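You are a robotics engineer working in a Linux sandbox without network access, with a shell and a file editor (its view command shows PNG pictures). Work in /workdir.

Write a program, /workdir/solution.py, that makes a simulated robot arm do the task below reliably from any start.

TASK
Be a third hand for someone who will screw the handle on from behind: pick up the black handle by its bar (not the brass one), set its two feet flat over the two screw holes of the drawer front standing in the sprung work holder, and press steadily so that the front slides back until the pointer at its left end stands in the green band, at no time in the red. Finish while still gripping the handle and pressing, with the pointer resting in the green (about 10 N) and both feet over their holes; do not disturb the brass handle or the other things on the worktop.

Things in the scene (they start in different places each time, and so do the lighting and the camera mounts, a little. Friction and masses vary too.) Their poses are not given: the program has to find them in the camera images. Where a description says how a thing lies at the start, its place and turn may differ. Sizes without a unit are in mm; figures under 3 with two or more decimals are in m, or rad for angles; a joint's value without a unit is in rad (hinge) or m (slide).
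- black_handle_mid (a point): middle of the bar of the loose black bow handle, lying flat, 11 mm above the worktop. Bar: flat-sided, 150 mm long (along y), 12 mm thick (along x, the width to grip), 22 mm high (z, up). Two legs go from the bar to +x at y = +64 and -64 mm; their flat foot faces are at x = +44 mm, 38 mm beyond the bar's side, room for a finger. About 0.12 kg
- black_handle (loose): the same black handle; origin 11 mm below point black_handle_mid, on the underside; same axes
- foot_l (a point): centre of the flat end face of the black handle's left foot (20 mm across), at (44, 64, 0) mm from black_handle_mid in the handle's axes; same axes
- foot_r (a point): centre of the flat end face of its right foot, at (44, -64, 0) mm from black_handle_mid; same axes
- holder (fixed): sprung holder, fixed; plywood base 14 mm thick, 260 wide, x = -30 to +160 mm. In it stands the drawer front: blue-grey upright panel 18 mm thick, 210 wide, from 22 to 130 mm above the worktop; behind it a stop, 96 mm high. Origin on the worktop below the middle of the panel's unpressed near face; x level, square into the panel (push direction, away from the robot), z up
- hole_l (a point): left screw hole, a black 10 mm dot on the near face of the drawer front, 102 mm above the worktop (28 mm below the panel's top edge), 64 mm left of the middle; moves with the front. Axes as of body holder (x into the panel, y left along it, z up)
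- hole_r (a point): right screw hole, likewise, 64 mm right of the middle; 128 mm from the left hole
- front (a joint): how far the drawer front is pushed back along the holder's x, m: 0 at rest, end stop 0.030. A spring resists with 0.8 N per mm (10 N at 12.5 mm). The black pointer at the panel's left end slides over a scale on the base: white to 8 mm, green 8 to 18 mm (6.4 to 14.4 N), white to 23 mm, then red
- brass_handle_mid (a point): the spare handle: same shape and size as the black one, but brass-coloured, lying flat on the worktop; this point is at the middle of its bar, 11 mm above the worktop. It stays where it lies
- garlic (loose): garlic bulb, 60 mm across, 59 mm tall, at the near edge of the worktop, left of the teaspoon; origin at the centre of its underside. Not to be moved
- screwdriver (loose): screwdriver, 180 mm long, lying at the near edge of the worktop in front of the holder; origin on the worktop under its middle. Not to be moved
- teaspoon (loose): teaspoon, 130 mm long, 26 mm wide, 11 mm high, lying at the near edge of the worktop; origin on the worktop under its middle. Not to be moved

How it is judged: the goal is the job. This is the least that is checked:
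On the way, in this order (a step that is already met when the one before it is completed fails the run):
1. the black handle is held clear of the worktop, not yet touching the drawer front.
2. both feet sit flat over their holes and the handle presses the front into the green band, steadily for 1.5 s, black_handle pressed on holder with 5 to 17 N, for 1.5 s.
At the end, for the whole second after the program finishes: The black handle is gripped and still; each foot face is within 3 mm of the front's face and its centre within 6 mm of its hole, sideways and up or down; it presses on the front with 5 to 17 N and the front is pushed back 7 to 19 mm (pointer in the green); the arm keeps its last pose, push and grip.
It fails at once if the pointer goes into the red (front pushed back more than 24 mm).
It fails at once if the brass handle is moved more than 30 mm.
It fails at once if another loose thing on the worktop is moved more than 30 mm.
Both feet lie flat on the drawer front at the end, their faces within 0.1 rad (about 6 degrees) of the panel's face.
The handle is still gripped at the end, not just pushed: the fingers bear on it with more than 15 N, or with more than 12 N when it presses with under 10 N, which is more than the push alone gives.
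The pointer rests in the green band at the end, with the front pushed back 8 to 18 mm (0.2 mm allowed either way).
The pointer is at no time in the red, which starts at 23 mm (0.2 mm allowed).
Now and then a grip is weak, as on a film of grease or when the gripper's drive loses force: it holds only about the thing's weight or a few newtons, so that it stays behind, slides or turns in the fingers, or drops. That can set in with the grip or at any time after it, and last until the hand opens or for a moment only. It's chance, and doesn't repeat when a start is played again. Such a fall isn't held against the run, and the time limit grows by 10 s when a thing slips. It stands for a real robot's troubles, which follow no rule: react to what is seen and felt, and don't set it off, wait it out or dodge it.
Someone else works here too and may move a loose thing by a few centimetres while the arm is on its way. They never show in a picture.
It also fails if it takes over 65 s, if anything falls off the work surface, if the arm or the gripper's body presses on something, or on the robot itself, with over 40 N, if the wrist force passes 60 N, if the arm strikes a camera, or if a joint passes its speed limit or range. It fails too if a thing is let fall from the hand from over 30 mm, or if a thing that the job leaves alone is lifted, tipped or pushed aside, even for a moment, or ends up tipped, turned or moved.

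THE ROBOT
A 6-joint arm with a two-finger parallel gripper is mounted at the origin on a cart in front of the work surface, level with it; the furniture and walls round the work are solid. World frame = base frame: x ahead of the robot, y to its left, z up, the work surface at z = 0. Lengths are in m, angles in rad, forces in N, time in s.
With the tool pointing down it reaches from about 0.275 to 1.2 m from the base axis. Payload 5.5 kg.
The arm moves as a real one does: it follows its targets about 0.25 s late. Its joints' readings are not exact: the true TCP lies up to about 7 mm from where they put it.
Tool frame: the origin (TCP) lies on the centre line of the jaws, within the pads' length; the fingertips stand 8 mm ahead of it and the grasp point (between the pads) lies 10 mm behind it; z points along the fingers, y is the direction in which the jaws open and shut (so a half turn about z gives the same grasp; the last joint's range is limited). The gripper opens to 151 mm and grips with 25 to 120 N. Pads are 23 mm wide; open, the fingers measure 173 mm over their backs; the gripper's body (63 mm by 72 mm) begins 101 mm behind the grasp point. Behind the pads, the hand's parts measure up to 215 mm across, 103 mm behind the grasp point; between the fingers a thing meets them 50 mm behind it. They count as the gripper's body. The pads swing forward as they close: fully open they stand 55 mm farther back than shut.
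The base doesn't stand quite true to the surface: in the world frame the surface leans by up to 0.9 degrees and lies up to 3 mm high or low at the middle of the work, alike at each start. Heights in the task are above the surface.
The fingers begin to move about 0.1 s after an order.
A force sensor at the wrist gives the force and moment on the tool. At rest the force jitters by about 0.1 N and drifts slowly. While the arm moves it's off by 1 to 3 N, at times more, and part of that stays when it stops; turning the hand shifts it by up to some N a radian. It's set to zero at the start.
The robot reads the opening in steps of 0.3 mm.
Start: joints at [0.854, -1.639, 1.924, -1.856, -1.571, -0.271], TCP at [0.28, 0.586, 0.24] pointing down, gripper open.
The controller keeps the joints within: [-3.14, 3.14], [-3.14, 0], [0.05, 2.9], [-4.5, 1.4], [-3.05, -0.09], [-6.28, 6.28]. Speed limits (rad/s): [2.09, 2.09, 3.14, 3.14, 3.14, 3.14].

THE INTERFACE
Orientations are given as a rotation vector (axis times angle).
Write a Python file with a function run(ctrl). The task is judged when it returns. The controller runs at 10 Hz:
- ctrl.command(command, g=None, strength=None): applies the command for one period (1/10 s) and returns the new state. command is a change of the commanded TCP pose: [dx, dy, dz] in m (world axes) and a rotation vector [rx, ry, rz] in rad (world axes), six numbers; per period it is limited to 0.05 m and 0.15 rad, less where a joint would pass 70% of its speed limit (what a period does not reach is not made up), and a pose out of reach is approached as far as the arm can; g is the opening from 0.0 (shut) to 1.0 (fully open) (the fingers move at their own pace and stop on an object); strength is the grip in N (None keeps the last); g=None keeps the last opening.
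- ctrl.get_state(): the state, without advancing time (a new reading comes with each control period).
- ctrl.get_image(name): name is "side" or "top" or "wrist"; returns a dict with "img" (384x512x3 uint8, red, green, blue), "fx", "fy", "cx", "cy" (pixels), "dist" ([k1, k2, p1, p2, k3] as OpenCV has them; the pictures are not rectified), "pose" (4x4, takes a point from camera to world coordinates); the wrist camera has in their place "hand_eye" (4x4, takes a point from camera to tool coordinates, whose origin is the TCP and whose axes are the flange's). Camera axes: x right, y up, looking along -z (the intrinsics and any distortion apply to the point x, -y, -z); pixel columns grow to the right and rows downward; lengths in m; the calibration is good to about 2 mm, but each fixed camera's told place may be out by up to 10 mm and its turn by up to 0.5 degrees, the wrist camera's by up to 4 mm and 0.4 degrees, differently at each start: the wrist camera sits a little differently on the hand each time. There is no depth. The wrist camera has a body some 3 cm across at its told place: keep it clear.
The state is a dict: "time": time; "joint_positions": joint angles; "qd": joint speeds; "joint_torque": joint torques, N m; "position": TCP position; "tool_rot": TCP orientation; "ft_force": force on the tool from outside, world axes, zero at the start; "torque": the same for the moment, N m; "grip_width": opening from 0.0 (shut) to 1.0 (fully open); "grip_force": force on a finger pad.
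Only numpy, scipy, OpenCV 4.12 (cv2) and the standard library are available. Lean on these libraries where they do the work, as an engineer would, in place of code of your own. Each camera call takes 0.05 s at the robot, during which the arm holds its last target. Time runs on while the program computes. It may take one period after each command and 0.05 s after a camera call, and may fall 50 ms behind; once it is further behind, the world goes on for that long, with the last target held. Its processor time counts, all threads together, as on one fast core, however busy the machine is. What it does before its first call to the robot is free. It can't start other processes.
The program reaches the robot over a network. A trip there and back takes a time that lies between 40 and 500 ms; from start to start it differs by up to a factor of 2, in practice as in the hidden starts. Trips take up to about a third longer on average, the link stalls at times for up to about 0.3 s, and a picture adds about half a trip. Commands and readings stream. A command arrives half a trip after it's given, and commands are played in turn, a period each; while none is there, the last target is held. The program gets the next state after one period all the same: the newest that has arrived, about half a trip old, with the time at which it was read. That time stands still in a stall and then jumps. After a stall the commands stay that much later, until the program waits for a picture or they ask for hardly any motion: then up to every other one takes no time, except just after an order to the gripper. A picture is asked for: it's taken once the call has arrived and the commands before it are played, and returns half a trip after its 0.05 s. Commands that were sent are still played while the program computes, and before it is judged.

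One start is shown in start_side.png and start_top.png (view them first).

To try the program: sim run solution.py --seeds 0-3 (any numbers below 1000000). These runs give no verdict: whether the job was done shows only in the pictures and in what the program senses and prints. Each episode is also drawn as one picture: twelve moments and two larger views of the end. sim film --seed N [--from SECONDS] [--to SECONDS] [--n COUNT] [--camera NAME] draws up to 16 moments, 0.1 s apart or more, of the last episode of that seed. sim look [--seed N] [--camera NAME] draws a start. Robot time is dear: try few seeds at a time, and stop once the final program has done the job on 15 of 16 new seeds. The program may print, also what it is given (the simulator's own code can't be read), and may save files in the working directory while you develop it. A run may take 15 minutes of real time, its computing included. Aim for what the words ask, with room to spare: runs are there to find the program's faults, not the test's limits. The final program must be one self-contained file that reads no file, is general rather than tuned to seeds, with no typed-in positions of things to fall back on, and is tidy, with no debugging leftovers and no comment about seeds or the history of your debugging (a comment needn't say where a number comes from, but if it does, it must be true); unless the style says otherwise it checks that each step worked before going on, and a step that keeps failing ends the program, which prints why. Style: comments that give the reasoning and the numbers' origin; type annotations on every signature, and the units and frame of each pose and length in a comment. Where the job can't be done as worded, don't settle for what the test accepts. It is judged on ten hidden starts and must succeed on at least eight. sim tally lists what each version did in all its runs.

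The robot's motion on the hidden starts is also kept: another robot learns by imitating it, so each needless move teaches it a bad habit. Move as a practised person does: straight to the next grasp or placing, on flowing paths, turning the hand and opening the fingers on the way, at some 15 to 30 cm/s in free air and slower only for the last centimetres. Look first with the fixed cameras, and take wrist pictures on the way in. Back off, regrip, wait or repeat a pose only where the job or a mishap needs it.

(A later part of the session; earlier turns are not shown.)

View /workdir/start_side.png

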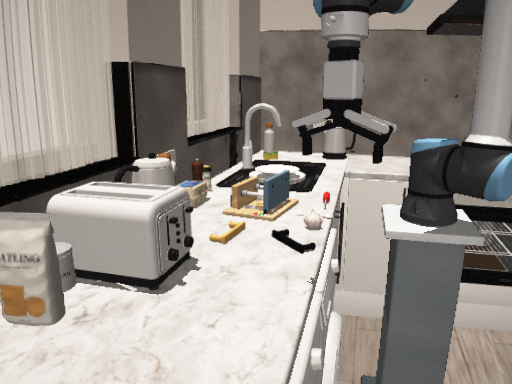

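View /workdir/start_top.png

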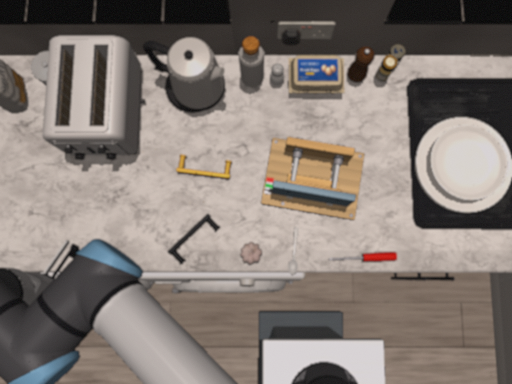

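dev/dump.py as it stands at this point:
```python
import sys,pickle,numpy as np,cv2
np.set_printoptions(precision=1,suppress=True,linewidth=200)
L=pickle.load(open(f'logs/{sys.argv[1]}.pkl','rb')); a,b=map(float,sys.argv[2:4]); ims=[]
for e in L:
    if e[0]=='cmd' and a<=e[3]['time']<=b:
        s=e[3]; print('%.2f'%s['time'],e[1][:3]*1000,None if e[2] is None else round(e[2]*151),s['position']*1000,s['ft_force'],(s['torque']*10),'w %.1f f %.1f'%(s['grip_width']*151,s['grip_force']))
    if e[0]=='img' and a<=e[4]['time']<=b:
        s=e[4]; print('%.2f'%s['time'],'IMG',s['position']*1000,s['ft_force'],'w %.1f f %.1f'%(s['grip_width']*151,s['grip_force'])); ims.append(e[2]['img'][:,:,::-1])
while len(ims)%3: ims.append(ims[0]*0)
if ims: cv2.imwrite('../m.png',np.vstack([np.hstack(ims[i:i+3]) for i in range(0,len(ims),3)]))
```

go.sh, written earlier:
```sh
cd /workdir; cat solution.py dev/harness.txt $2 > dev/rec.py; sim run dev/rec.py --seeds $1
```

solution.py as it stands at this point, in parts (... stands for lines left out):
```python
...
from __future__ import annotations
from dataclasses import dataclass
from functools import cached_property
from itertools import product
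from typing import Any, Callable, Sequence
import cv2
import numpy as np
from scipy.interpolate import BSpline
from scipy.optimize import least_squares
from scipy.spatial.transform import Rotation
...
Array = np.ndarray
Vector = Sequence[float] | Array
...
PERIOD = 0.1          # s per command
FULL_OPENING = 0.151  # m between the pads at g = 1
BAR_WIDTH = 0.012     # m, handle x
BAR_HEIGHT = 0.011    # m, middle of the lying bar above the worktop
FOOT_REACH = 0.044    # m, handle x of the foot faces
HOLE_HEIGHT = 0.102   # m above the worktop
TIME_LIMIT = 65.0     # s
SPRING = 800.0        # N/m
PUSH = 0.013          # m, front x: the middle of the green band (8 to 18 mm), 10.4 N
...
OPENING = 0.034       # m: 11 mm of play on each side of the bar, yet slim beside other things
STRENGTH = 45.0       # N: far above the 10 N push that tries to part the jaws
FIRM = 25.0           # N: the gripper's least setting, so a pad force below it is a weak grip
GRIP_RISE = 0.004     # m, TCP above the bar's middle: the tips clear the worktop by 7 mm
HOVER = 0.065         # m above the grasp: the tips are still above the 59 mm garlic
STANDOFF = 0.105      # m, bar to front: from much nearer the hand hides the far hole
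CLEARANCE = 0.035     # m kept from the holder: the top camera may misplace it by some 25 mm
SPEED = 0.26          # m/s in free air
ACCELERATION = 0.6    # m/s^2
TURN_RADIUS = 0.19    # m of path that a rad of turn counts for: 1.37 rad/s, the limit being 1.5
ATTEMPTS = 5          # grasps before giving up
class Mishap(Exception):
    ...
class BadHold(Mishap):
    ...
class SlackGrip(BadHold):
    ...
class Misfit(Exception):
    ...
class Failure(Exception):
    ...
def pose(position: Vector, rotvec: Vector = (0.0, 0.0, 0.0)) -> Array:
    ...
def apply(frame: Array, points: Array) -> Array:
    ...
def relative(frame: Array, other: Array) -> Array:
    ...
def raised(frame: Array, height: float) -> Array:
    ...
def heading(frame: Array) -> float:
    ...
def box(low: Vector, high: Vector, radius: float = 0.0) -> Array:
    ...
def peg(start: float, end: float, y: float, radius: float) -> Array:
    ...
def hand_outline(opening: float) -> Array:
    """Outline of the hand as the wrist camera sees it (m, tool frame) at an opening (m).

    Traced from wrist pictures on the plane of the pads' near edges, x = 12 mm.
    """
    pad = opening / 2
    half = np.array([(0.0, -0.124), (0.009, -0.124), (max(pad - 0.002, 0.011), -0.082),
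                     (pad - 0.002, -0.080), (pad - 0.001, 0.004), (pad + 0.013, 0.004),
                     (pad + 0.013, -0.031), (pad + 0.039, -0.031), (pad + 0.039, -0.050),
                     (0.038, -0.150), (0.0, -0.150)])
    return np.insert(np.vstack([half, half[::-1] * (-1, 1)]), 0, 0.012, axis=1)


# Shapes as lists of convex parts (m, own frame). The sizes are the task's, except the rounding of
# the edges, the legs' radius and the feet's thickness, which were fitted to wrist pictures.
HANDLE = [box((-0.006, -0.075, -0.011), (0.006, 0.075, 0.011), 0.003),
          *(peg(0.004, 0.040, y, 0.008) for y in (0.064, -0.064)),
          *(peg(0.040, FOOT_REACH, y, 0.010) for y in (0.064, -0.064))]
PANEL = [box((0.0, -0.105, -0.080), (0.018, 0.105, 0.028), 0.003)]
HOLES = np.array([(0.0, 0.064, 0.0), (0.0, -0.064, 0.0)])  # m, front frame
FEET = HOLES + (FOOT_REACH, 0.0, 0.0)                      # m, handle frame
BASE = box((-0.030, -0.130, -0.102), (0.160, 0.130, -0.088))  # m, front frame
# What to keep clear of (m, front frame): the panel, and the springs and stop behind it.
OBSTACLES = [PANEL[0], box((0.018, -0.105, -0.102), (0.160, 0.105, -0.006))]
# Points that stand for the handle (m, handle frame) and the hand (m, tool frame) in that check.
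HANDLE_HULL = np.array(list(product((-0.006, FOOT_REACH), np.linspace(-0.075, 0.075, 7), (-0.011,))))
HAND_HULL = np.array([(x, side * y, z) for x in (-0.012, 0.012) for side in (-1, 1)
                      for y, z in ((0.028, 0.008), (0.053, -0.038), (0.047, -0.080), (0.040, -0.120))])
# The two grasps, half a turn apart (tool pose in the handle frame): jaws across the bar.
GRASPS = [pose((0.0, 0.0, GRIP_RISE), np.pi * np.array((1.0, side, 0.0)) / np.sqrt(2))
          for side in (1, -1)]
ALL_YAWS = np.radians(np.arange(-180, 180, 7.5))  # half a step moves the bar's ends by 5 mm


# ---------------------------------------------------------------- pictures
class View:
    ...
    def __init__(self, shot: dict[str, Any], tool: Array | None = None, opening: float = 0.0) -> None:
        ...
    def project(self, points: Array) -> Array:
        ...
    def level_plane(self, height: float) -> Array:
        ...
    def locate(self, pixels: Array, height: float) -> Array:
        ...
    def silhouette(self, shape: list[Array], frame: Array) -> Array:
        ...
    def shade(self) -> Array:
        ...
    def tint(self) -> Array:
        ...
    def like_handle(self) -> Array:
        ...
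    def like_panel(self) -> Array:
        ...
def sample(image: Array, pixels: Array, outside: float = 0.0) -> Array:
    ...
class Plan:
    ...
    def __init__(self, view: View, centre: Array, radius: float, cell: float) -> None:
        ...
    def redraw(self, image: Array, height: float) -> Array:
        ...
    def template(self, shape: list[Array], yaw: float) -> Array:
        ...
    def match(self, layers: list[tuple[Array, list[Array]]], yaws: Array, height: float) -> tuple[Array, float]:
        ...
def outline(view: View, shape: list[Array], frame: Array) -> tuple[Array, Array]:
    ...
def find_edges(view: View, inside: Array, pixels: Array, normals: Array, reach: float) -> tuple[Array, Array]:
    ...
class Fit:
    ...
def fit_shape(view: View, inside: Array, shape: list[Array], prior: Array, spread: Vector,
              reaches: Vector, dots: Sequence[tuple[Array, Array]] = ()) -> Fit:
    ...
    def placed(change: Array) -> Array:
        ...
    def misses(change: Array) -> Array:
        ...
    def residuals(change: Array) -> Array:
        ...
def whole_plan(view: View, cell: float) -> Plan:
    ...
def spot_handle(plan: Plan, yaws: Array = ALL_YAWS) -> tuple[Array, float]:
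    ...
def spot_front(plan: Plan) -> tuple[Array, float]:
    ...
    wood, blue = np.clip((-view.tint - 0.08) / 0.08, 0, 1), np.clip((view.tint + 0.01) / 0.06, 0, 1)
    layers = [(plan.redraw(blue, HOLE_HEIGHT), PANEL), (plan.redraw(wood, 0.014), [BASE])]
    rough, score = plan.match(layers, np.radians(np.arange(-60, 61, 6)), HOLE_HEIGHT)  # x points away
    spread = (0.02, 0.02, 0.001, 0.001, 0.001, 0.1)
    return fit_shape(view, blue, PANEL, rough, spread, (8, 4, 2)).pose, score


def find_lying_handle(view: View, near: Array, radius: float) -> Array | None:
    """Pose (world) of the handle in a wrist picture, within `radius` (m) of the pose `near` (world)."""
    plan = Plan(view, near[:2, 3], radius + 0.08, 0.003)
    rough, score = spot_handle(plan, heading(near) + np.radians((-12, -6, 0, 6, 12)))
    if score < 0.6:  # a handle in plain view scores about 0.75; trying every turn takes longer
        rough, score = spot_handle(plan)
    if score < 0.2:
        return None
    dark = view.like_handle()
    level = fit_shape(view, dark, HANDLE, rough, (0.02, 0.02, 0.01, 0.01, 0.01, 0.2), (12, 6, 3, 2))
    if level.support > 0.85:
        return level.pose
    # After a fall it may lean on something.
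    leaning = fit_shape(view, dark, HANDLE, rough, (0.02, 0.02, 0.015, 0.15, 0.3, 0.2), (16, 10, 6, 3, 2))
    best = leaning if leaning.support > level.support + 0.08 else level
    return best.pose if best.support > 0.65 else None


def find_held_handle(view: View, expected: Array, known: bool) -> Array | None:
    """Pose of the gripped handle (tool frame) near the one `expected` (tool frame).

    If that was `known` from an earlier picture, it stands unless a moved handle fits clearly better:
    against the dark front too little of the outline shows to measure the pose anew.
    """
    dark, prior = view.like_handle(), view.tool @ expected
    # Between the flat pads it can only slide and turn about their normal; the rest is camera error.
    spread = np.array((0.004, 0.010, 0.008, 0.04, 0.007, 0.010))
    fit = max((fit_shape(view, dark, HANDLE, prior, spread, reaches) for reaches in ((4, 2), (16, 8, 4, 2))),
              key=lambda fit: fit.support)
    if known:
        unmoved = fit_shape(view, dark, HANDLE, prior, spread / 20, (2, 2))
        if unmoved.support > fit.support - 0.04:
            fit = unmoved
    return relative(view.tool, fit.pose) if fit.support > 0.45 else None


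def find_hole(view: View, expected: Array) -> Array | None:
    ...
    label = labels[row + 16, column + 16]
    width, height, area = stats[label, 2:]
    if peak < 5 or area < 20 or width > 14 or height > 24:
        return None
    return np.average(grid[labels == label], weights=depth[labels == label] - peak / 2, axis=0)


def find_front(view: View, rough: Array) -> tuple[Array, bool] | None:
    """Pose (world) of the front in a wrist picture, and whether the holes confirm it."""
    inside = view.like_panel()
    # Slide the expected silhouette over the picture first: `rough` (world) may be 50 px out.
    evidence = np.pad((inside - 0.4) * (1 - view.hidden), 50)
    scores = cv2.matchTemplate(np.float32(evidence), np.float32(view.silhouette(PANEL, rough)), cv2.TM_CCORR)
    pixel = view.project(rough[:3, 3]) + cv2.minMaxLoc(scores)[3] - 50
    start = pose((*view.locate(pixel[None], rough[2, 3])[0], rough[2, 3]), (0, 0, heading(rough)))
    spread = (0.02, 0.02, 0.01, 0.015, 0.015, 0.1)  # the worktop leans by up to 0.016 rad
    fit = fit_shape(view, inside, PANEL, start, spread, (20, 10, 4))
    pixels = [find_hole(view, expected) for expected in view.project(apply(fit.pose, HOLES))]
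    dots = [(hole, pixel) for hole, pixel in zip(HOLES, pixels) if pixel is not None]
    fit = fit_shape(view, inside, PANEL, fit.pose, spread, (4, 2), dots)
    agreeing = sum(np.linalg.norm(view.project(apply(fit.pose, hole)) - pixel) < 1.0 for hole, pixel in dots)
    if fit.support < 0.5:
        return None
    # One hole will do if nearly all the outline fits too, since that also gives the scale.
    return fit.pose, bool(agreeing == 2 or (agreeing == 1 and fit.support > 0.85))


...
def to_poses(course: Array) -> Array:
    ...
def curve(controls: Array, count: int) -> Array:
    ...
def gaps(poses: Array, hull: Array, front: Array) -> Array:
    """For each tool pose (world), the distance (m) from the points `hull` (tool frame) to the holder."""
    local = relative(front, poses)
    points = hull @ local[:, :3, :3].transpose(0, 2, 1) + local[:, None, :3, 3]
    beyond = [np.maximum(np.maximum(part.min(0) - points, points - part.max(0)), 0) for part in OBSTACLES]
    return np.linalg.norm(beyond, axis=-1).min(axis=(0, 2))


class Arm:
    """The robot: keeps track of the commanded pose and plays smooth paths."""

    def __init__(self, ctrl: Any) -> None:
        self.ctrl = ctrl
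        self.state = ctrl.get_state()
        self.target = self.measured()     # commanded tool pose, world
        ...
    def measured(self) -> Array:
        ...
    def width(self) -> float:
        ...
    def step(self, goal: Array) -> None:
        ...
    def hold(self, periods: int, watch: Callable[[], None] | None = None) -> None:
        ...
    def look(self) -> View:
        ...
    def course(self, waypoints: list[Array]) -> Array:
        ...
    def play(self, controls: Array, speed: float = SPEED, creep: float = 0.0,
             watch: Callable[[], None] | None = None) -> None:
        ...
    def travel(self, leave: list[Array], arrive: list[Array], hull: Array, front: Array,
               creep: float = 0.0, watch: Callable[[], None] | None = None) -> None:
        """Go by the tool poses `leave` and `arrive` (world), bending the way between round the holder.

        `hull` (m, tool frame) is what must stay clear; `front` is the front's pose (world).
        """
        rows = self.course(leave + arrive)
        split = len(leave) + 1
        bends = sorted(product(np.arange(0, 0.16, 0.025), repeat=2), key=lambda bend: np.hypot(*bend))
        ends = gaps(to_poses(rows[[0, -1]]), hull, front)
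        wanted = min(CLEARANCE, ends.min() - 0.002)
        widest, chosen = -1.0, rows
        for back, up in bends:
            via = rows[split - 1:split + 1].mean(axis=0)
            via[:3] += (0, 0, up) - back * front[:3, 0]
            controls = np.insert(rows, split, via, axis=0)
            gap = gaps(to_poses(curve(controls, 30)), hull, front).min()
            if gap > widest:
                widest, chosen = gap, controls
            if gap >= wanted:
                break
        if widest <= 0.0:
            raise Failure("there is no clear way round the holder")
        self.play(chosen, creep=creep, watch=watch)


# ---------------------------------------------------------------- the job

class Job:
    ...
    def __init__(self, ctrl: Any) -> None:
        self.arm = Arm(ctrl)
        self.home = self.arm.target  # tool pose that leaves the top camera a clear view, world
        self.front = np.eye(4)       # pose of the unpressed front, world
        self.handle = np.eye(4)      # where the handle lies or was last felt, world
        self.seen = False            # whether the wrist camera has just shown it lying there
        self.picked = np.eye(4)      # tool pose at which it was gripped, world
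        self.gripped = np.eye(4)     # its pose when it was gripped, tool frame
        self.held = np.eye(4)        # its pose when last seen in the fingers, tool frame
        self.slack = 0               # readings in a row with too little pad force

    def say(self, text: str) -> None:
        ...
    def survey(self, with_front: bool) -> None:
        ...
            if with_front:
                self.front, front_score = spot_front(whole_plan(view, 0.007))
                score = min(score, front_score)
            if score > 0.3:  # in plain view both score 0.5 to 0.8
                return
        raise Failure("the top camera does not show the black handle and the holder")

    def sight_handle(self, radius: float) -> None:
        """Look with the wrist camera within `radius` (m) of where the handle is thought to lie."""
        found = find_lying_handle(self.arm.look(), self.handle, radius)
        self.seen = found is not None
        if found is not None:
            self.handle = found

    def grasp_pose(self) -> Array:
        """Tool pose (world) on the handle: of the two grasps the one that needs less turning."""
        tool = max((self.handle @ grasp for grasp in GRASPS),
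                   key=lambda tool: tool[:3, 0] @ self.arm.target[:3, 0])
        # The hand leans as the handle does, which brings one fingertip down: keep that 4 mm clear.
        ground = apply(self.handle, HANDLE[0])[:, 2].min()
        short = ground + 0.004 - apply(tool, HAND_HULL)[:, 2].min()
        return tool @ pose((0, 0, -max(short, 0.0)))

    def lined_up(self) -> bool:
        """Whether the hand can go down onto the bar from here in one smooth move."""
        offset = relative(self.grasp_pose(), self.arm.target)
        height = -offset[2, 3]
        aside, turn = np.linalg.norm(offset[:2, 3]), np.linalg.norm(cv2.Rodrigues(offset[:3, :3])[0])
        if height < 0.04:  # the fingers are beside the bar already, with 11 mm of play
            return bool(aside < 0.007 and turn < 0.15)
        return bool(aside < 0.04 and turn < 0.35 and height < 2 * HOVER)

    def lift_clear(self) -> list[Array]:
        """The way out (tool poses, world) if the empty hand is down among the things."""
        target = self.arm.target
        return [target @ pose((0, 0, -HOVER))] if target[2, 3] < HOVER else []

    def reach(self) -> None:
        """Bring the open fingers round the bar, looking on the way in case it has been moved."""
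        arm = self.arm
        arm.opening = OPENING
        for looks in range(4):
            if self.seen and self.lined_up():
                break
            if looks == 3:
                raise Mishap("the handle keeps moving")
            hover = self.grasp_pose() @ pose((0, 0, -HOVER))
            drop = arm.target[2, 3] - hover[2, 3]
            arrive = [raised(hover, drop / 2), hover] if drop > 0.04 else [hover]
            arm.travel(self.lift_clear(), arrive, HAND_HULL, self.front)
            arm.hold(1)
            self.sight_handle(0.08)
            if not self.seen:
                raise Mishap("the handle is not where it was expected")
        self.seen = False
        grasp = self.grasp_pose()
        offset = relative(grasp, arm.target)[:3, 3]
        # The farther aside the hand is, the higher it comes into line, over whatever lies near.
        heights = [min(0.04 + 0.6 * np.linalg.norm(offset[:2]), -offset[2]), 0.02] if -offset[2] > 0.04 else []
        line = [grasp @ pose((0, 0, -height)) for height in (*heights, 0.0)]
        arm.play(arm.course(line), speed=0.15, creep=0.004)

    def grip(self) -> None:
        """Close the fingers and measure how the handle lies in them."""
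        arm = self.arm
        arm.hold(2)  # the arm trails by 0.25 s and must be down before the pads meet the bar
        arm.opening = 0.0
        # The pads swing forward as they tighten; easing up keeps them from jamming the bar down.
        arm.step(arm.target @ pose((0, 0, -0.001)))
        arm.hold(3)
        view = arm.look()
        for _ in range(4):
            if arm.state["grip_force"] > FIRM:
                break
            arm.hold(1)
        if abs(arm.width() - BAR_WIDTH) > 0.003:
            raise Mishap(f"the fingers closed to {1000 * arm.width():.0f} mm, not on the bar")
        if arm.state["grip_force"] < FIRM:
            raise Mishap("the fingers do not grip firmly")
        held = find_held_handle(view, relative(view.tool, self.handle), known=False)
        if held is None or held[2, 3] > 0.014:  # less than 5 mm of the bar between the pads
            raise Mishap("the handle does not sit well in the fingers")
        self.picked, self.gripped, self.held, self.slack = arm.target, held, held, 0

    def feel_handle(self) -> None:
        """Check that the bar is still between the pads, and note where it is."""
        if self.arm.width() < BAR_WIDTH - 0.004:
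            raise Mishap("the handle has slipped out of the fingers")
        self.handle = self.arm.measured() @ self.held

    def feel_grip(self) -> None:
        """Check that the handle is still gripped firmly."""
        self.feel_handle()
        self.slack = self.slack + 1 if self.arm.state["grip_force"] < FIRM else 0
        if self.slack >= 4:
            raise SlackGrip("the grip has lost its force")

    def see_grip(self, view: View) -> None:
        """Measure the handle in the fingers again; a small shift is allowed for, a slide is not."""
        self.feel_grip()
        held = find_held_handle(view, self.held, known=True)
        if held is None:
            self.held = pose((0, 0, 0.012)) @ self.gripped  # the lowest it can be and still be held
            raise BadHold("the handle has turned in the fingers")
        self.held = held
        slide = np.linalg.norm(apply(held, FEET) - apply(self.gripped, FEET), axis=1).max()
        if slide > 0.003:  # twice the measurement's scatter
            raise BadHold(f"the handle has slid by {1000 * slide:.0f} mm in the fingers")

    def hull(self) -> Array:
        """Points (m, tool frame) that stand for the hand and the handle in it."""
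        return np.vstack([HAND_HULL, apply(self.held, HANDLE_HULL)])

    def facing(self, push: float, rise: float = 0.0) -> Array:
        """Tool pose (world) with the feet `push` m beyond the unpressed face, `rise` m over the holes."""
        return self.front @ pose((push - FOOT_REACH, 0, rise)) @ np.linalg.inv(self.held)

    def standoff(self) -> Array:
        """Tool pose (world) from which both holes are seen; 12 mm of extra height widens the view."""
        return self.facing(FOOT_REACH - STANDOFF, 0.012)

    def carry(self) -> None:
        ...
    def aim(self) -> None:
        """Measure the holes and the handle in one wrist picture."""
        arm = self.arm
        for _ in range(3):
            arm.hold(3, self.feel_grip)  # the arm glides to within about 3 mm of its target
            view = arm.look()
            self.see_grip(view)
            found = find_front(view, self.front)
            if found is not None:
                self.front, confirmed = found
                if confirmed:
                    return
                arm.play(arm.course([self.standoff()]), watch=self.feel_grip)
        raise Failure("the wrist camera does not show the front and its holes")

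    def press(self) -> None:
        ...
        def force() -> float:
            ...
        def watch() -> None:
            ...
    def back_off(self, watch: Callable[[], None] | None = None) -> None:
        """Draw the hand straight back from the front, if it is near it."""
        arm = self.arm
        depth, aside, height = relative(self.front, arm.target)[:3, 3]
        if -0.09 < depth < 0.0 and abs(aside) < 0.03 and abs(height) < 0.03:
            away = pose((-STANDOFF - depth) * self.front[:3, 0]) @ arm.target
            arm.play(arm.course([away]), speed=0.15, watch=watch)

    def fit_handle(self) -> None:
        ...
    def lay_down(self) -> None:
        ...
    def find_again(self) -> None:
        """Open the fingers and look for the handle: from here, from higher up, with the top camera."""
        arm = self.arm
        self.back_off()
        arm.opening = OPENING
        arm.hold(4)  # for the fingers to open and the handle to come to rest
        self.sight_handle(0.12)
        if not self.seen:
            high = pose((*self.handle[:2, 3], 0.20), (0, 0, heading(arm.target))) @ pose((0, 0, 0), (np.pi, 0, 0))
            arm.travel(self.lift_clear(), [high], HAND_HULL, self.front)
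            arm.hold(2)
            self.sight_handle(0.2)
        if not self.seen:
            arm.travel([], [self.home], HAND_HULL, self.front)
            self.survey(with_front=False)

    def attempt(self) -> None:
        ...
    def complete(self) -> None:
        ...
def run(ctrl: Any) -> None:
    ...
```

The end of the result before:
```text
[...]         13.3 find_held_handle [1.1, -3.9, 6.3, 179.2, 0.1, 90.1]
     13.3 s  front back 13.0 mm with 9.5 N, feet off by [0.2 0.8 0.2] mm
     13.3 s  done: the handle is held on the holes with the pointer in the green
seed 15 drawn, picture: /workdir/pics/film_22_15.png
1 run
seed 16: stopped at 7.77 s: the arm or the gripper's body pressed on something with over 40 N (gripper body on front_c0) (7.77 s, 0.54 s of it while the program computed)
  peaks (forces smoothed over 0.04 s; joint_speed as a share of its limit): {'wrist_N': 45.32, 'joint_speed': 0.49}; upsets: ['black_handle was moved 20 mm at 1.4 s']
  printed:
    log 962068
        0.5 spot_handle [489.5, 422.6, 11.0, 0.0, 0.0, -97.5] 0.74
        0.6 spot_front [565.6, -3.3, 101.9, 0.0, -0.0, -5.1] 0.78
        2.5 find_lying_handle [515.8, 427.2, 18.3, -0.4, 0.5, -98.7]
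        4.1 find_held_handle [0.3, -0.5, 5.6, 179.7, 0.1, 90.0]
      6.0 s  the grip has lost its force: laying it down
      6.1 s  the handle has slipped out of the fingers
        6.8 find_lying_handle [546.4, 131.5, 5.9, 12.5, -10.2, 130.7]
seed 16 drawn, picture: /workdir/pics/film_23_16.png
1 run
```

```bash
cd /workdir/dev; python3 dump.py 962068 5.3 8 | cut -c1-120; sim film --seed 16 --from 5.5 --to 7.7 --n 8 --camera top
```

View /workdir/pics/film_23_16.png

View /workdir/m.png

```text
5.33 [ -3.3 -25.4  -0.8] 0 [503.9 318.1 127. ] [-3.3  1.7 -1.3] [-0.   0.1 -0.2] w 8.1 f 45.6
5.42 [ -3.3 -25.4  -0.8] 0 [500.6 293.2 127.9] [-1.6  0.7 -1.6] [-0.2 -0.1 -0.1] w 8.1 f 45.6
5.53 [ -3.3 -25.4  -0.8] 0 [497.3 268.  127.9] [-1.2  0.  -1.4] [-0.1  0.1 -0.1] w 8.1 f 45.6
5.62 [ -3.3 -25.4  -0.8] 0 [494.  242.7 127.4] [-1.2 -1.1  0.2] [-0.3  0.2 -0.1] w 9.8 f 29.0
5.72 [ -3.3 -25.4  -0.8] 0 [490.8 217.4 126.8] [1.2 1.5 0.1] [-0.3 -0.1 -0.1] w 18.2 f 0.0
5.83 [ -3.3 -25.4  -0.8] 0 [487.5 192.  126. ] [-0.2 -1.3 -0.5] [-0.3 -0.1 -0.1] w 18.2 f 0.0
5.92 [ -3.3 -25.4  -0.8] 0 [484.2 166.7 125.2] [-1.  -0.1  0.4] [-0.3 -0.1  0. ] w 18.2 f 0.0
6.03 [ -3.3 -25.4  -0.8] 0 [480.9 141.3 124.3] [ 1.3  0.1 -0.6] [-0.3 -0.2  0. ] w 16.8 f 0.0
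6.12 [ 0.7  5.1 -0. ] 0 [477.6 116.  123.4] [-1.1  0.3 -0.6] [-0.3 -0.  -0.1] w 1.4 f 0.0
6.22 [0. 0. 0.] 34 [474.4  92.7 122.6] [-0.5 -2.2 -0.3] [-3.9  0.3 -0. ] w 0.0 f 0.0
6.33 [0. 0. 0.] 34 [472.   78.8 122. ] [ 0.3 -1.5  0.8] [-2.8  0.2 -0.1] w 1.4 f 0.0
6.42 [0. 0. 0.] 34 [470.7  71.9 121.6] [ 0.  -1.3 -0.1] [-1.5  0.2 -0.1] w 17.0 f 0.0
6.53 [0. 0. 0.] 34 [470.   68.7 121.4] [ 0.1 -0.7 -0.1] [-0.8  0.   0.1] w 32.7 f 0.0
6.71 IMG [469.5  66.5 121.3] [ 0.  -0.1 -0.3] w 34.1 f 0.0
6.92 [3.2 2.2 0.8] 34 [469.4  65.9 121.3] [-0.  -0.3  0.1] [-0.4 -0.1  0. ] w 34.1 f 0.0
7.02 [7.6 5.2 1.7] 34 [469.5  66.  121.3] [-0.2 -0.3 -0.4] [-0.8  0.4 -0.1] w 34.1 f 0.0
7.12 [12.1  8.4  1.9] 34 [470.9  66.9 121.6] [-1.  -0.5 -0.6] [-1.1  1.  -0.1] w 34.1 f 0.0
7.22 [16.7 11.6  0.6] 34 [474.9  69.6 122.7] [-1.9 -1.1 -0.6] [-1.1  1.2 -0.1] w 34.1 f 0.0
7.32 [19.9 13.8 -3.9] 34 [482.3  74.6 124.2] [-1.6 -1.7  0.5] [-1.   0.9 -0.1] w 34.1 f 0.0
7.42 [ 17.7  12.3 -11.3] 34 [493.9  82.2 125.7] [-1.6 -1.   0.4] [-0.1 -0.1  0. ] w 34.1 f 0.0
7.52 [ 11.8   8.1 -13.9] 34 [509.2  92.2 125.3] [-2.9 -2.9  1.8] [ 0.2 -2.5 -0.2] w 34.1 f 0.0
7.62 [  5.6   3.8 -12.7] 34 [525.9 103.4 120.6] [-0.3 -1.1  1.7] [ 1.1 -5.7 -0.1] w 34.1 f 0.0
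7.72 [ 1.5  1.  -8.8] 34 [540.8 113.7 111.6] [ 3.  -1.  -0.3] [ 1.4 -8.3 -0.2] w 34.1 f 0.0
picture: /workdir/dev/pics/part_0_16.png
```

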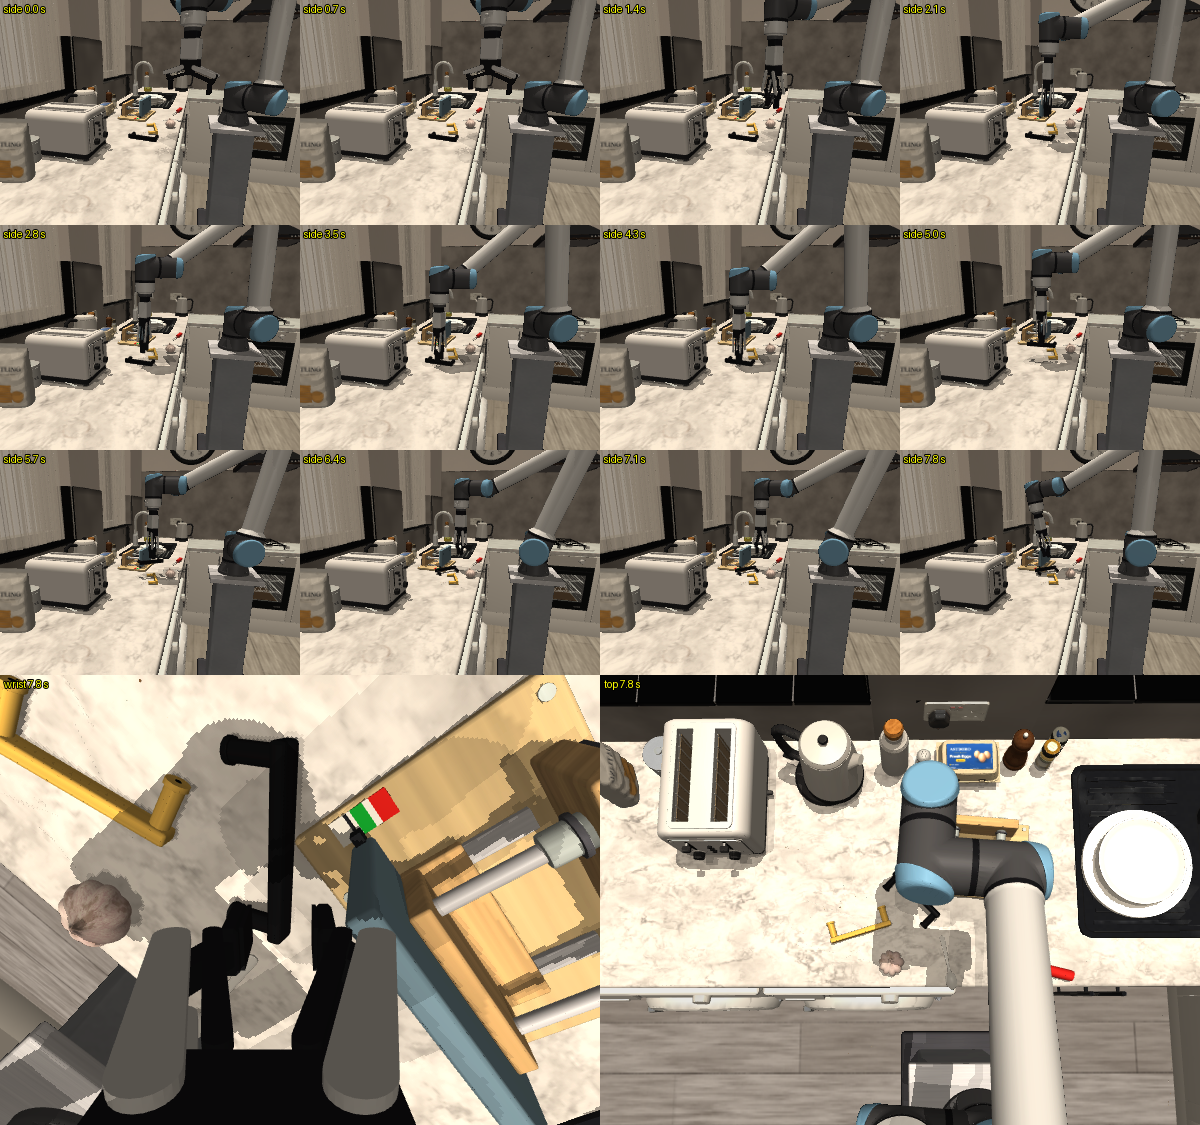

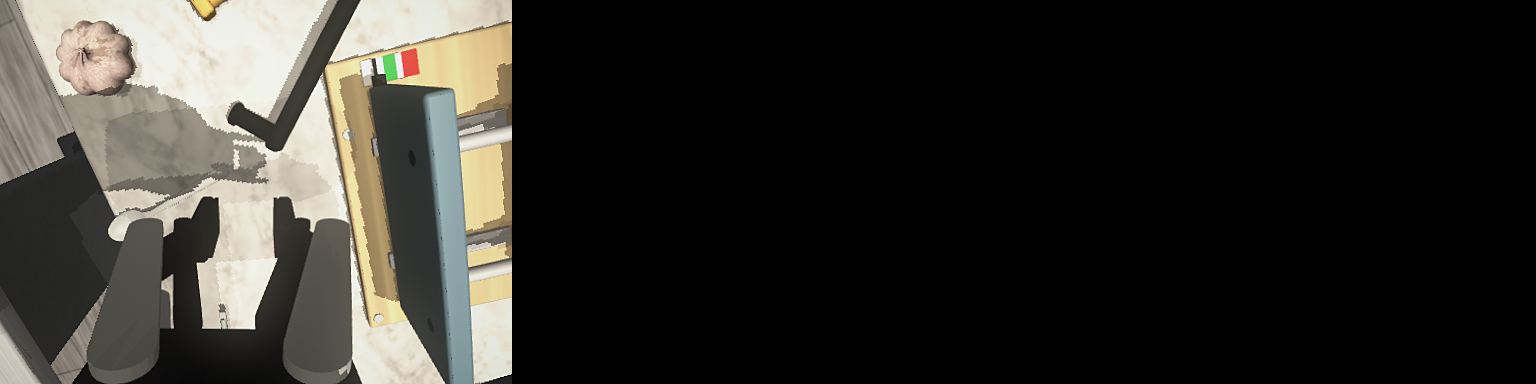

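```bash
cd /workdir; python3 - <<'E'
s=open('solution.py').read()
def rep(a,b,n=1):
    global s
    assert s.count(a)>=1,a
    s=s.replace(a,b)
def between(a,b,new):
    global s
    i=s.index(a); j=s.index(b,i); s=s[:i]+new+s[j:]
rep('''# Shapes as lists of convex parts''','''def hand_hull(opening: float) -> Array:
    """Points (m, tool frame), at most 15 mm apart, on the two broad sides of the hand at an opening (m)."""
    pad = opening / 2
    # Half widths from the outline above, then the 63 by 72 mm body, which starts at z = -111 mm.
    depths = np.r_[np.linspace(0.008, -0.030, 4), np.linspace(-0.036, -0.140, 9)]
    widths = np.interp(-depths, (0.030, 0.036, 0.050, 0.140), (pad + 0.011, pad + 0.036, pad + 0.036, 0.036))
    return np.array([(side * (0.032 if z < -0.11 else 0.012), y, z) for z, width in zip(depths, widths)
                     for y in np.linspace(-width, width, 9) for side in (-1, 1)])


# Shapes as lists of convex parts''')
between("# Points that stand for the handle","# The two grasps",'''# Points that stand for the handle (m, handle frame) and the open hand (m, tool frame) in that check.
HANDLE_HULL = np.array(list(product(np.linspace(-0.006, FOOT_REACH, 5), np.linspace(-0.075, 0.075, 11), [-0.011])))
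HAND_HULL = hand_hull(OPENING)
''')
between("def find_lying_handle","def find_held_handle",'''def find_lying_handle(view: View, near: Array, radius: float, fallen: bool) -> Array | None:
    """Pose (world) of the handle in a wrist picture, within `radius` (m) of the pose `near` (world).

    It lies flat unless it has `fallen`, when it may lean on something.
    """
    plan = Plan(view, near[:2, 3], radius + 0.08, 0.003)
    rough, score = spot_handle(plan, heading(near) + np.radians((-12, -6, 0, 6, 12)))
    if score < 0.6:  # a handle in plain view scores about 0.75; trying every turn takes longer
        rough, score = spot_handle(plan)
    if score < 0.2:
        return None
    dark = view.like_handle()
    best = fit_shape(view, dark, HANDLE, rough, (0.02, 0.02, 0.01, 0.01, 0.01, 0.2), (12, 6, 3, 2))
    if fallen and best.support < 0.85:
        for start in (rough, rough @ pose((0, 0, 0), (0, -0.4, 0))):  # flat, or feet up on the base
            leaning = fit_shape(view, dark, HANDLE, start, (0.02, 0.02, 0.015, 0.15, 0.3, 0.2), (16, 10, 6, 3, 2))
            above_worktop = apply(leaning.pose, np.vstack(HANDLE))[:, 2].min() > -0.008
            if above_worktop and leaning.support > best.support + 0.08:
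                best = leaning
    return best.pose if best.support > 0.5 else None


''')
rep('''def find_front(view: View, rough: Array) -> tuple[Array, bool] | None:
    """Pose (world) of the front in a wrist picture, and whether the holes confirm it."""''','''def find_front(view: View, rough: Array) -> tuple[Fit, bool]:
    """The front as fitted to a wrist picture, and whether the holes confirm the fit."""''')
between("    if fit.support < 0.5:\n        return None\n    # One hole","\n\n# ------",'''    # One hole will do if nearly all the outline fits too, since that also gives the scale.
    return fit, bool((agreeing == 2 and fit.support > 0.5) or (agreeing == 1 and fit.support > 0.85))
''')
between("            found = find_front(view, self.front)","        raise Failure(\"the wrist camera",'''            fit, confirmed = find_front(view, self.front)
            if fit.support > 0.5:
                self.front = fit.pose
            if confirmed:
                return
            arm.play(arm.course([self.standoff()]), watch=self.feel_grip)
''')
between("def gaps(","class Arm:",'''def gaps(poses: Array, hull: Array, front: Array, boxes: list[Array] = OBSTACLES) -> Array:
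    """Distance (m) from the points `hull` (tool frame) to `boxes` (front frame) at each tool pose (world)."""
    local = relative(front, poses)
    points = hull @ local[:, :3, :3].transpose(0, 2, 1) + local[:, None, :3, 3]
    beyond = [np.maximum(np.maximum(part.min(0) - points, points - part.max(0)), 0) for part in boxes]
    return np.linalg.norm(beyond, axis=-1).min(axis=(0, 2))


''')
between("        ends = gaps(to_poses(rows[[0","\n\n# ------",'''        ends = gaps(to_poses(rows[[0, -1]]), hull, front)
        options = []
        for back, up in bends:
            via = rows[split - 1:split + 1].mean(axis=0)
            via[:3] += (0, 0, up) - back * front[:3, 0]
            controls = np.insert(rows, split, via, axis=0)
            path = curve(controls, 40)
            # Close to an end that is itself near the holder, the full clearance cannot be had.
            to_ends = np.linalg.norm(path[:, None, :3] - rows[[0, -1], :3], axis=2)
            wanted = np.minimum(CLEARANCE, (ends + np.maximum(to_ends - 0.1, 0)).min(axis=1) - 0.002)
            gap = gaps(to_poses(path), hull, front)
            options.append((max((wanted - gap).max(), 0.0), gap.min(), controls))
            if options[-1][0] == 0.0:
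                break
        _, narrowest, controls = min(options, key=lambda option: option[0])
        if narrowest < min(0.004, ends[0] - 0.001):
            raise Failure("there is no clear way round the holder")
        self.play(controls, creep=creep, watch=watch)
''')
rep('''        self.seen = False            # whether the wrist camera has just shown it lying there
''','''        self.sighting: View | None = None  # the wrist picture that has just shown it lying there
        self.fallen = False          # whether it has been in the fingers, and so may not lie flat
''')
between("    def sight_handle","    def grip(self)",'''    def sight_handle(self, radius: float) -> None:
        """Look with the wrist camera within `radius` (m) of where the handle is thought to lie."""
        view = self.arm.look()
        found = find_lying_handle(view, self.handle, radius, self.fallen)
        self.sighting = None if found is None else view
        if found is None:
            return
        self.handle = found
        if gaps((found @ GRASPS[0])[None], HAND_HULL, self.front)[0] < CLEARANCE:
            fit, _ = find_front(view, self.front)  # this close, the top camera's word is not enough
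            if fit.support > 0.7:
                self.front = fit.pose

    def clutter(self, tool: Array, opening: float) -> float:
        """Share of brass, wood or red under the fingertips at a tool pose (world) and opening (m)."""
        if self.sighting is None:
            return 0.0
        across = opening / 2 + np.linspace(0.0, 0.013, 4)
        tips = np.array(list(product(np.linspace(-0.014, 0.014, 8), np.r_[across, -across], [0.0])))
        return float(np.mean(sample(self.sighting.tint, self.sighting.project(apply(tool, tips))) < -0.2))

    def choose_grasp(self) -> tuple[Array, float]:
        """Tool pose (world) and opening (m): on the middle of the bar unless something is in the way."""
        middle = max((self.handle @ grasp for grasp in GRASPS),
                     key=lambda tool: tool[:3, 0] @ self.arm.target[:3, 0])  # the smaller turn
        ground = apply(self.handle, HANDLE[0])[:, 2].min()
        options = []
        # Narrower fingers, a shift towards a leg, and a hold just high enough to clear the 14 mm base.
        for rise, slide, opening in product((0.0, 0.009), (0.0, 0.02, -0.02, 0.036, -0.036), (OPENING, 0.024)):
            hull, tool = hand_hull(opening), middle @ pose((slide, 0, 0))
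            # The hand leans as the handle does, which brings one fingertip down: keep it 4 mm clear.
            rise = max(rise, (ground + 0.004 - apply(tool, hull)[:, 2].min()) / -tool[2, 2])
            way_in = np.array([tool @ pose((0, 0, -rise - height)) for height in np.linspace(0, 0.1, 6)])
            room = min(gaps(way_in, hull, self.front).min() - 0.003,
                       gaps(way_in[:1], hull, self.front, [BASE])[0] - 0.001)
            if room > 0 and rise < 0.0105:
                cost = (3 * max(0.008 - room, 0) + 0.1 * self.clutter(way_in[0], opening)
                        + 2 * rise + 0.2 * abs(slide) + 0.3 * (OPENING - opening))
                options.append((cost, way_in[0], opening))
                if cost < 0.002:
                    break
        if not options:
            if self.sighting is not None and self.close_by(middle):
                raise Failure("the handle lies where the fingers cannot get round its bar")
            return middle, OPENING  # only to hover over, for a better look
        return min(options, key=lambda option: option[0])[1:]

    def close_by(self, grasp: Array) -> bool:
        """Whether the hand is near enough to the tool pose `grasp` (world) to go down in one move."""
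        offset = relative(grasp, self.arm.target)
        aside, height = np.linalg.norm(offset[:2, 3]), -offset[2, 3]
        turn = np.linalg.norm(cv2.Rodrigues(offset[:3, :3])[0])
        if height < 0.04:  # the fingers are beside the bar already
            return bool(aside < 0.007 and turn < 0.15)
        return bool(aside < 0.04 and turn < 0.35 and height < 0.16)

    def descent(self, grasp: Array) -> Array:
        """Course from here into line with the tool pose `grasp` (world), and down onto it."""
        offset = relative(grasp, self.arm.target)[:3, 3]
        # The farther aside the hand is, the higher it comes into line, over whatever lies near.
        first = min(-offset[2], max(-offset[2] - 0.025, 0.04) + 0.6 * np.linalg.norm(offset[:2]))
        heights = (first, first - 0.02, 0.0) if -offset[2] > 0.04 else (0.0,)
        return self.arm.course([grasp @ pose((0, 0, -height)) for height in heights])

    def lift_clear(self) -> list[Array]:
        """The way out (tool poses, world) if the empty hand is down among the things."""
        target = self.arm.target
        return [target @ pose((0, 0, -HOVER))] if target[2, 3] < HOVER else []

    def hover_over(self, grasp: Array) -> None:
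        """Go to a place in line with the tool pose `grasp` (world); higher up if the holder is near."""
        arm = self.arm
        hovers = np.array([grasp @ pose((0, 0, -height)) for height in np.linspace(HOVER, 0.15, 5)])
        hover = hovers[np.argmax(np.minimum(gaps(hovers, HAND_HULL, self.front), CLEARANCE))]
        drop = arm.target[2, 3] - hover[2, 3]
        arrive = [raised(hover, drop / 2), hover] if drop > 0.04 else [hover]
        arm.travel(self.lift_clear(), arrive, HAND_HULL, self.front)
        arm.hold(1)

    def reach(self) -> None:
        """Bring the open fingers round the bar, looking on the way in case it has been moved."""
        arm = self.arm
        for _ in range(5):
            grasp, arm.opening = self.choose_grasp()
            if self.sighting is not None and self.close_by(grasp):
                course = self.descent(grasp)
                if gaps(to_poses(curve(course, 20)), hand_hull(arm.opening), self.front).min() > 0.002:
                    self.sighting = None
                    arm.play(course, speed=0.15, creep=0.004)
                    return
            self.hover_over(grasp)
            self.sight_handle(0.08)
            if self.sighting is None:
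                raise Mishap("the handle is not where it was expected")
        raise Mishap("the hand does not come into line with the handle")

''')
rep("if not self.seen:","if self.sighting is None:")
rep("self.picked, self.gripped, self.held, self.slack = arm.target, held, held, 0","self.picked, self.gripped, self.held, self.slack = arm.target, held, held, 0")
rep('''        arm.opening = 0.0
''','''        arm.opening, self.fallen = 0.0, True
''')
rep("held[2, 3] > 0.014:  # less than 5 mm","held[2, 3] > 0.015:  # less than 4 mm")
rep('''    def facing(self, push: float, rise: float = 0.0) -> Array:
        """Tool pose (world) with the feet `push` m beyond the unpressed face, `rise` m over the holes."""
        return self.front @ pose((push - FOOT_REACH, 0, rise)) @ np.linalg.inv(self.held)
''','''    def facing(self, push: float) -> Array:
        """Tool pose (world) with the feet in line with the holes, `push` m beyond the unpressed face."""
        return self.front @ pose((push - FOOT_REACH, 0, 0)) @ np.linalg.inv(self.held)
''')
rep('''        return self.facing(FOOT_REACH - STANDOFF, 0.012)
''','''        centred = self.facing(FOOT_REACH - STANDOFF) @ pose((self.held[0, 3], 0, 0))
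        return raised(centred, 0.012)
''')
rep("abs(aside) < 0.03 and","abs(aside) < 0.05 and")
rep('''            away = pose((-STANDOFF - depth) * self.front[:3, 0]) @ arm.target
''','''            away = pose(self.front[:3, :3] @ (-STANDOFF - depth, 0, 0)) @ arm.target
''')
rep('''        return np.vstack([HAND_HULL, apply(self.held, HANDLE_HULL)])''','''        return np.vstack([hand_hull(BAR_WIDTH), apply(self.held, HANDLE_HULL)])''')
open('solution.py','w').write(s)
E
sed -i 's/(show(r\[0\]),round(r\[1\],2))/(show(getattr(r[0],"pose",r[0])),round(getattr(r[0],"support",0),2),round(r[1],2))/' dev/harness.txt
cd dev;  bash go.sh 16 dev/inj_B.txt; bash go.sh 13 dev/inj_C.txt
```

```text
seed 16: ran (18.97 s, 0.77 s of it while the program computed)
  peaks (forces smoothed over 0.04 s; joint_speed as a share of its limit): {'wrist_N': 13.28, 'joint_speed': 0.49}; upsets: ['black_handle was moved 20 mm at 1.5 s']
  printed:
    log 977142
        0.5 spot_handle [489.5, 422.6, 11.0, 0.0, 0.0, -97.5] 0 0.74
        0.6 spot_front [565.6, -3.3, 101.9, 0.0, -0.0, -5.1] 0 0.78
        2.6 find_lying_handle [515.8, 427.2, 18.3, -0.4, 0.5, -98.7]
        4.2 find_held_handle [0.3, -0.5, 5.6, 179.7, 0.1, 90.0]
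      6.1 s  the grip has lost its force: laying it down
      6.2 s  the handle has slipped out of the fingers
        6.9 find_lying_handle [546.7, 139.8, 46.2, -0.0, -1.1, 135.1]
        6.9 find_front [571.5, 1.0, 109.9, -0.2, 0.2, -5.4] 0.95 1
        8.4 find_lying_handle [545.5, 138.7, 27.9, 1.4, 16.7, 135.3]
        8.4 find_front [571.9, 4.0, 122.5, -0.3, 2.8, -6.0] 0.75 0
        9.5 find_lying_handle [545.3, 139.0, 27.8, 0.1, 10.1, 134.9]
        9.5 find_front [570.0, 2.2, 107.7, 0.3, 0.3, -5.6] 0.86 0
        11.3 find_held_handle [-0.4, -0.4, 6.8, -179.4, -0.2, -89.8]
        14.3 find_held_handle [-0.4, -0.3, 6.9, -179.4, -0.2, -89.8]
        14.3 find_front [573.9, 4.7, 109.6, 0.1, 0.2, -5.5] 1.0 1
        17.6 find_held_handle [-0.4, -0.2, 6.8, -179.4, -0.2, -89.8]
     17.6 s  front back 12.7 mm with 9.6 N, feet off by [0.2 0.9 0. ] mm
     17.6 s  done: the handle is held on the holes with the pointer in the green
seed 16 drawn, picture: /workdir/pics/film_24_16.png
1 run
seed 13: ran (11.05 s, 0.63 s of it while the program computed)
  peaks (forces smoothed over 0.04 s; joint_speed as a share of its limit): {'wrist_N': 18.07, 'joint_speed': 0.35}; upsets: ['black_handle was moved 32 mm at 1.9 s']
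  printed:
    log 445971
        0.5 spot_handle [546.6, 306.3, 11.0, 0.0, 0.0, 37.5] 0 0.62
        0.6 spot_front [562.5, -2.2, 101.9, 0.0, -0.0, -8.2] 0 0.75
        3.0 find_lying_handle [551.8, 268.1, 15.9, 0.0, 0.8, 40.0]
        4.7 find_held_handle [-0.2, 2.1, 4.6, 179.8, -0.3, 90.0]
        7.0 find_held_handle [-0.2, 2.2, 4.5, 179.8, -0.3, 90.1]
        7.1 find_front [558.5, -9.0, 109.5, 0.0, -0.0, -8.5] 0.96 1
      8.2 s  the grip has lost its force: backing off
      8.3 s  the handle has slipped out of the fingers
        9.7 find_lying_handle [469.7, 2.9, 20.0, -0.5, -44.9, 171.9]
        9.7 find_front [558.5, -8.7, 109.3, 0.0, -0.0, -8.4] 0.97 1
      9.6 s  stopped: there is no clear way round the holder
seed 13 drawn, picture: /workdir/pics/film_25_13.png
1 run
```

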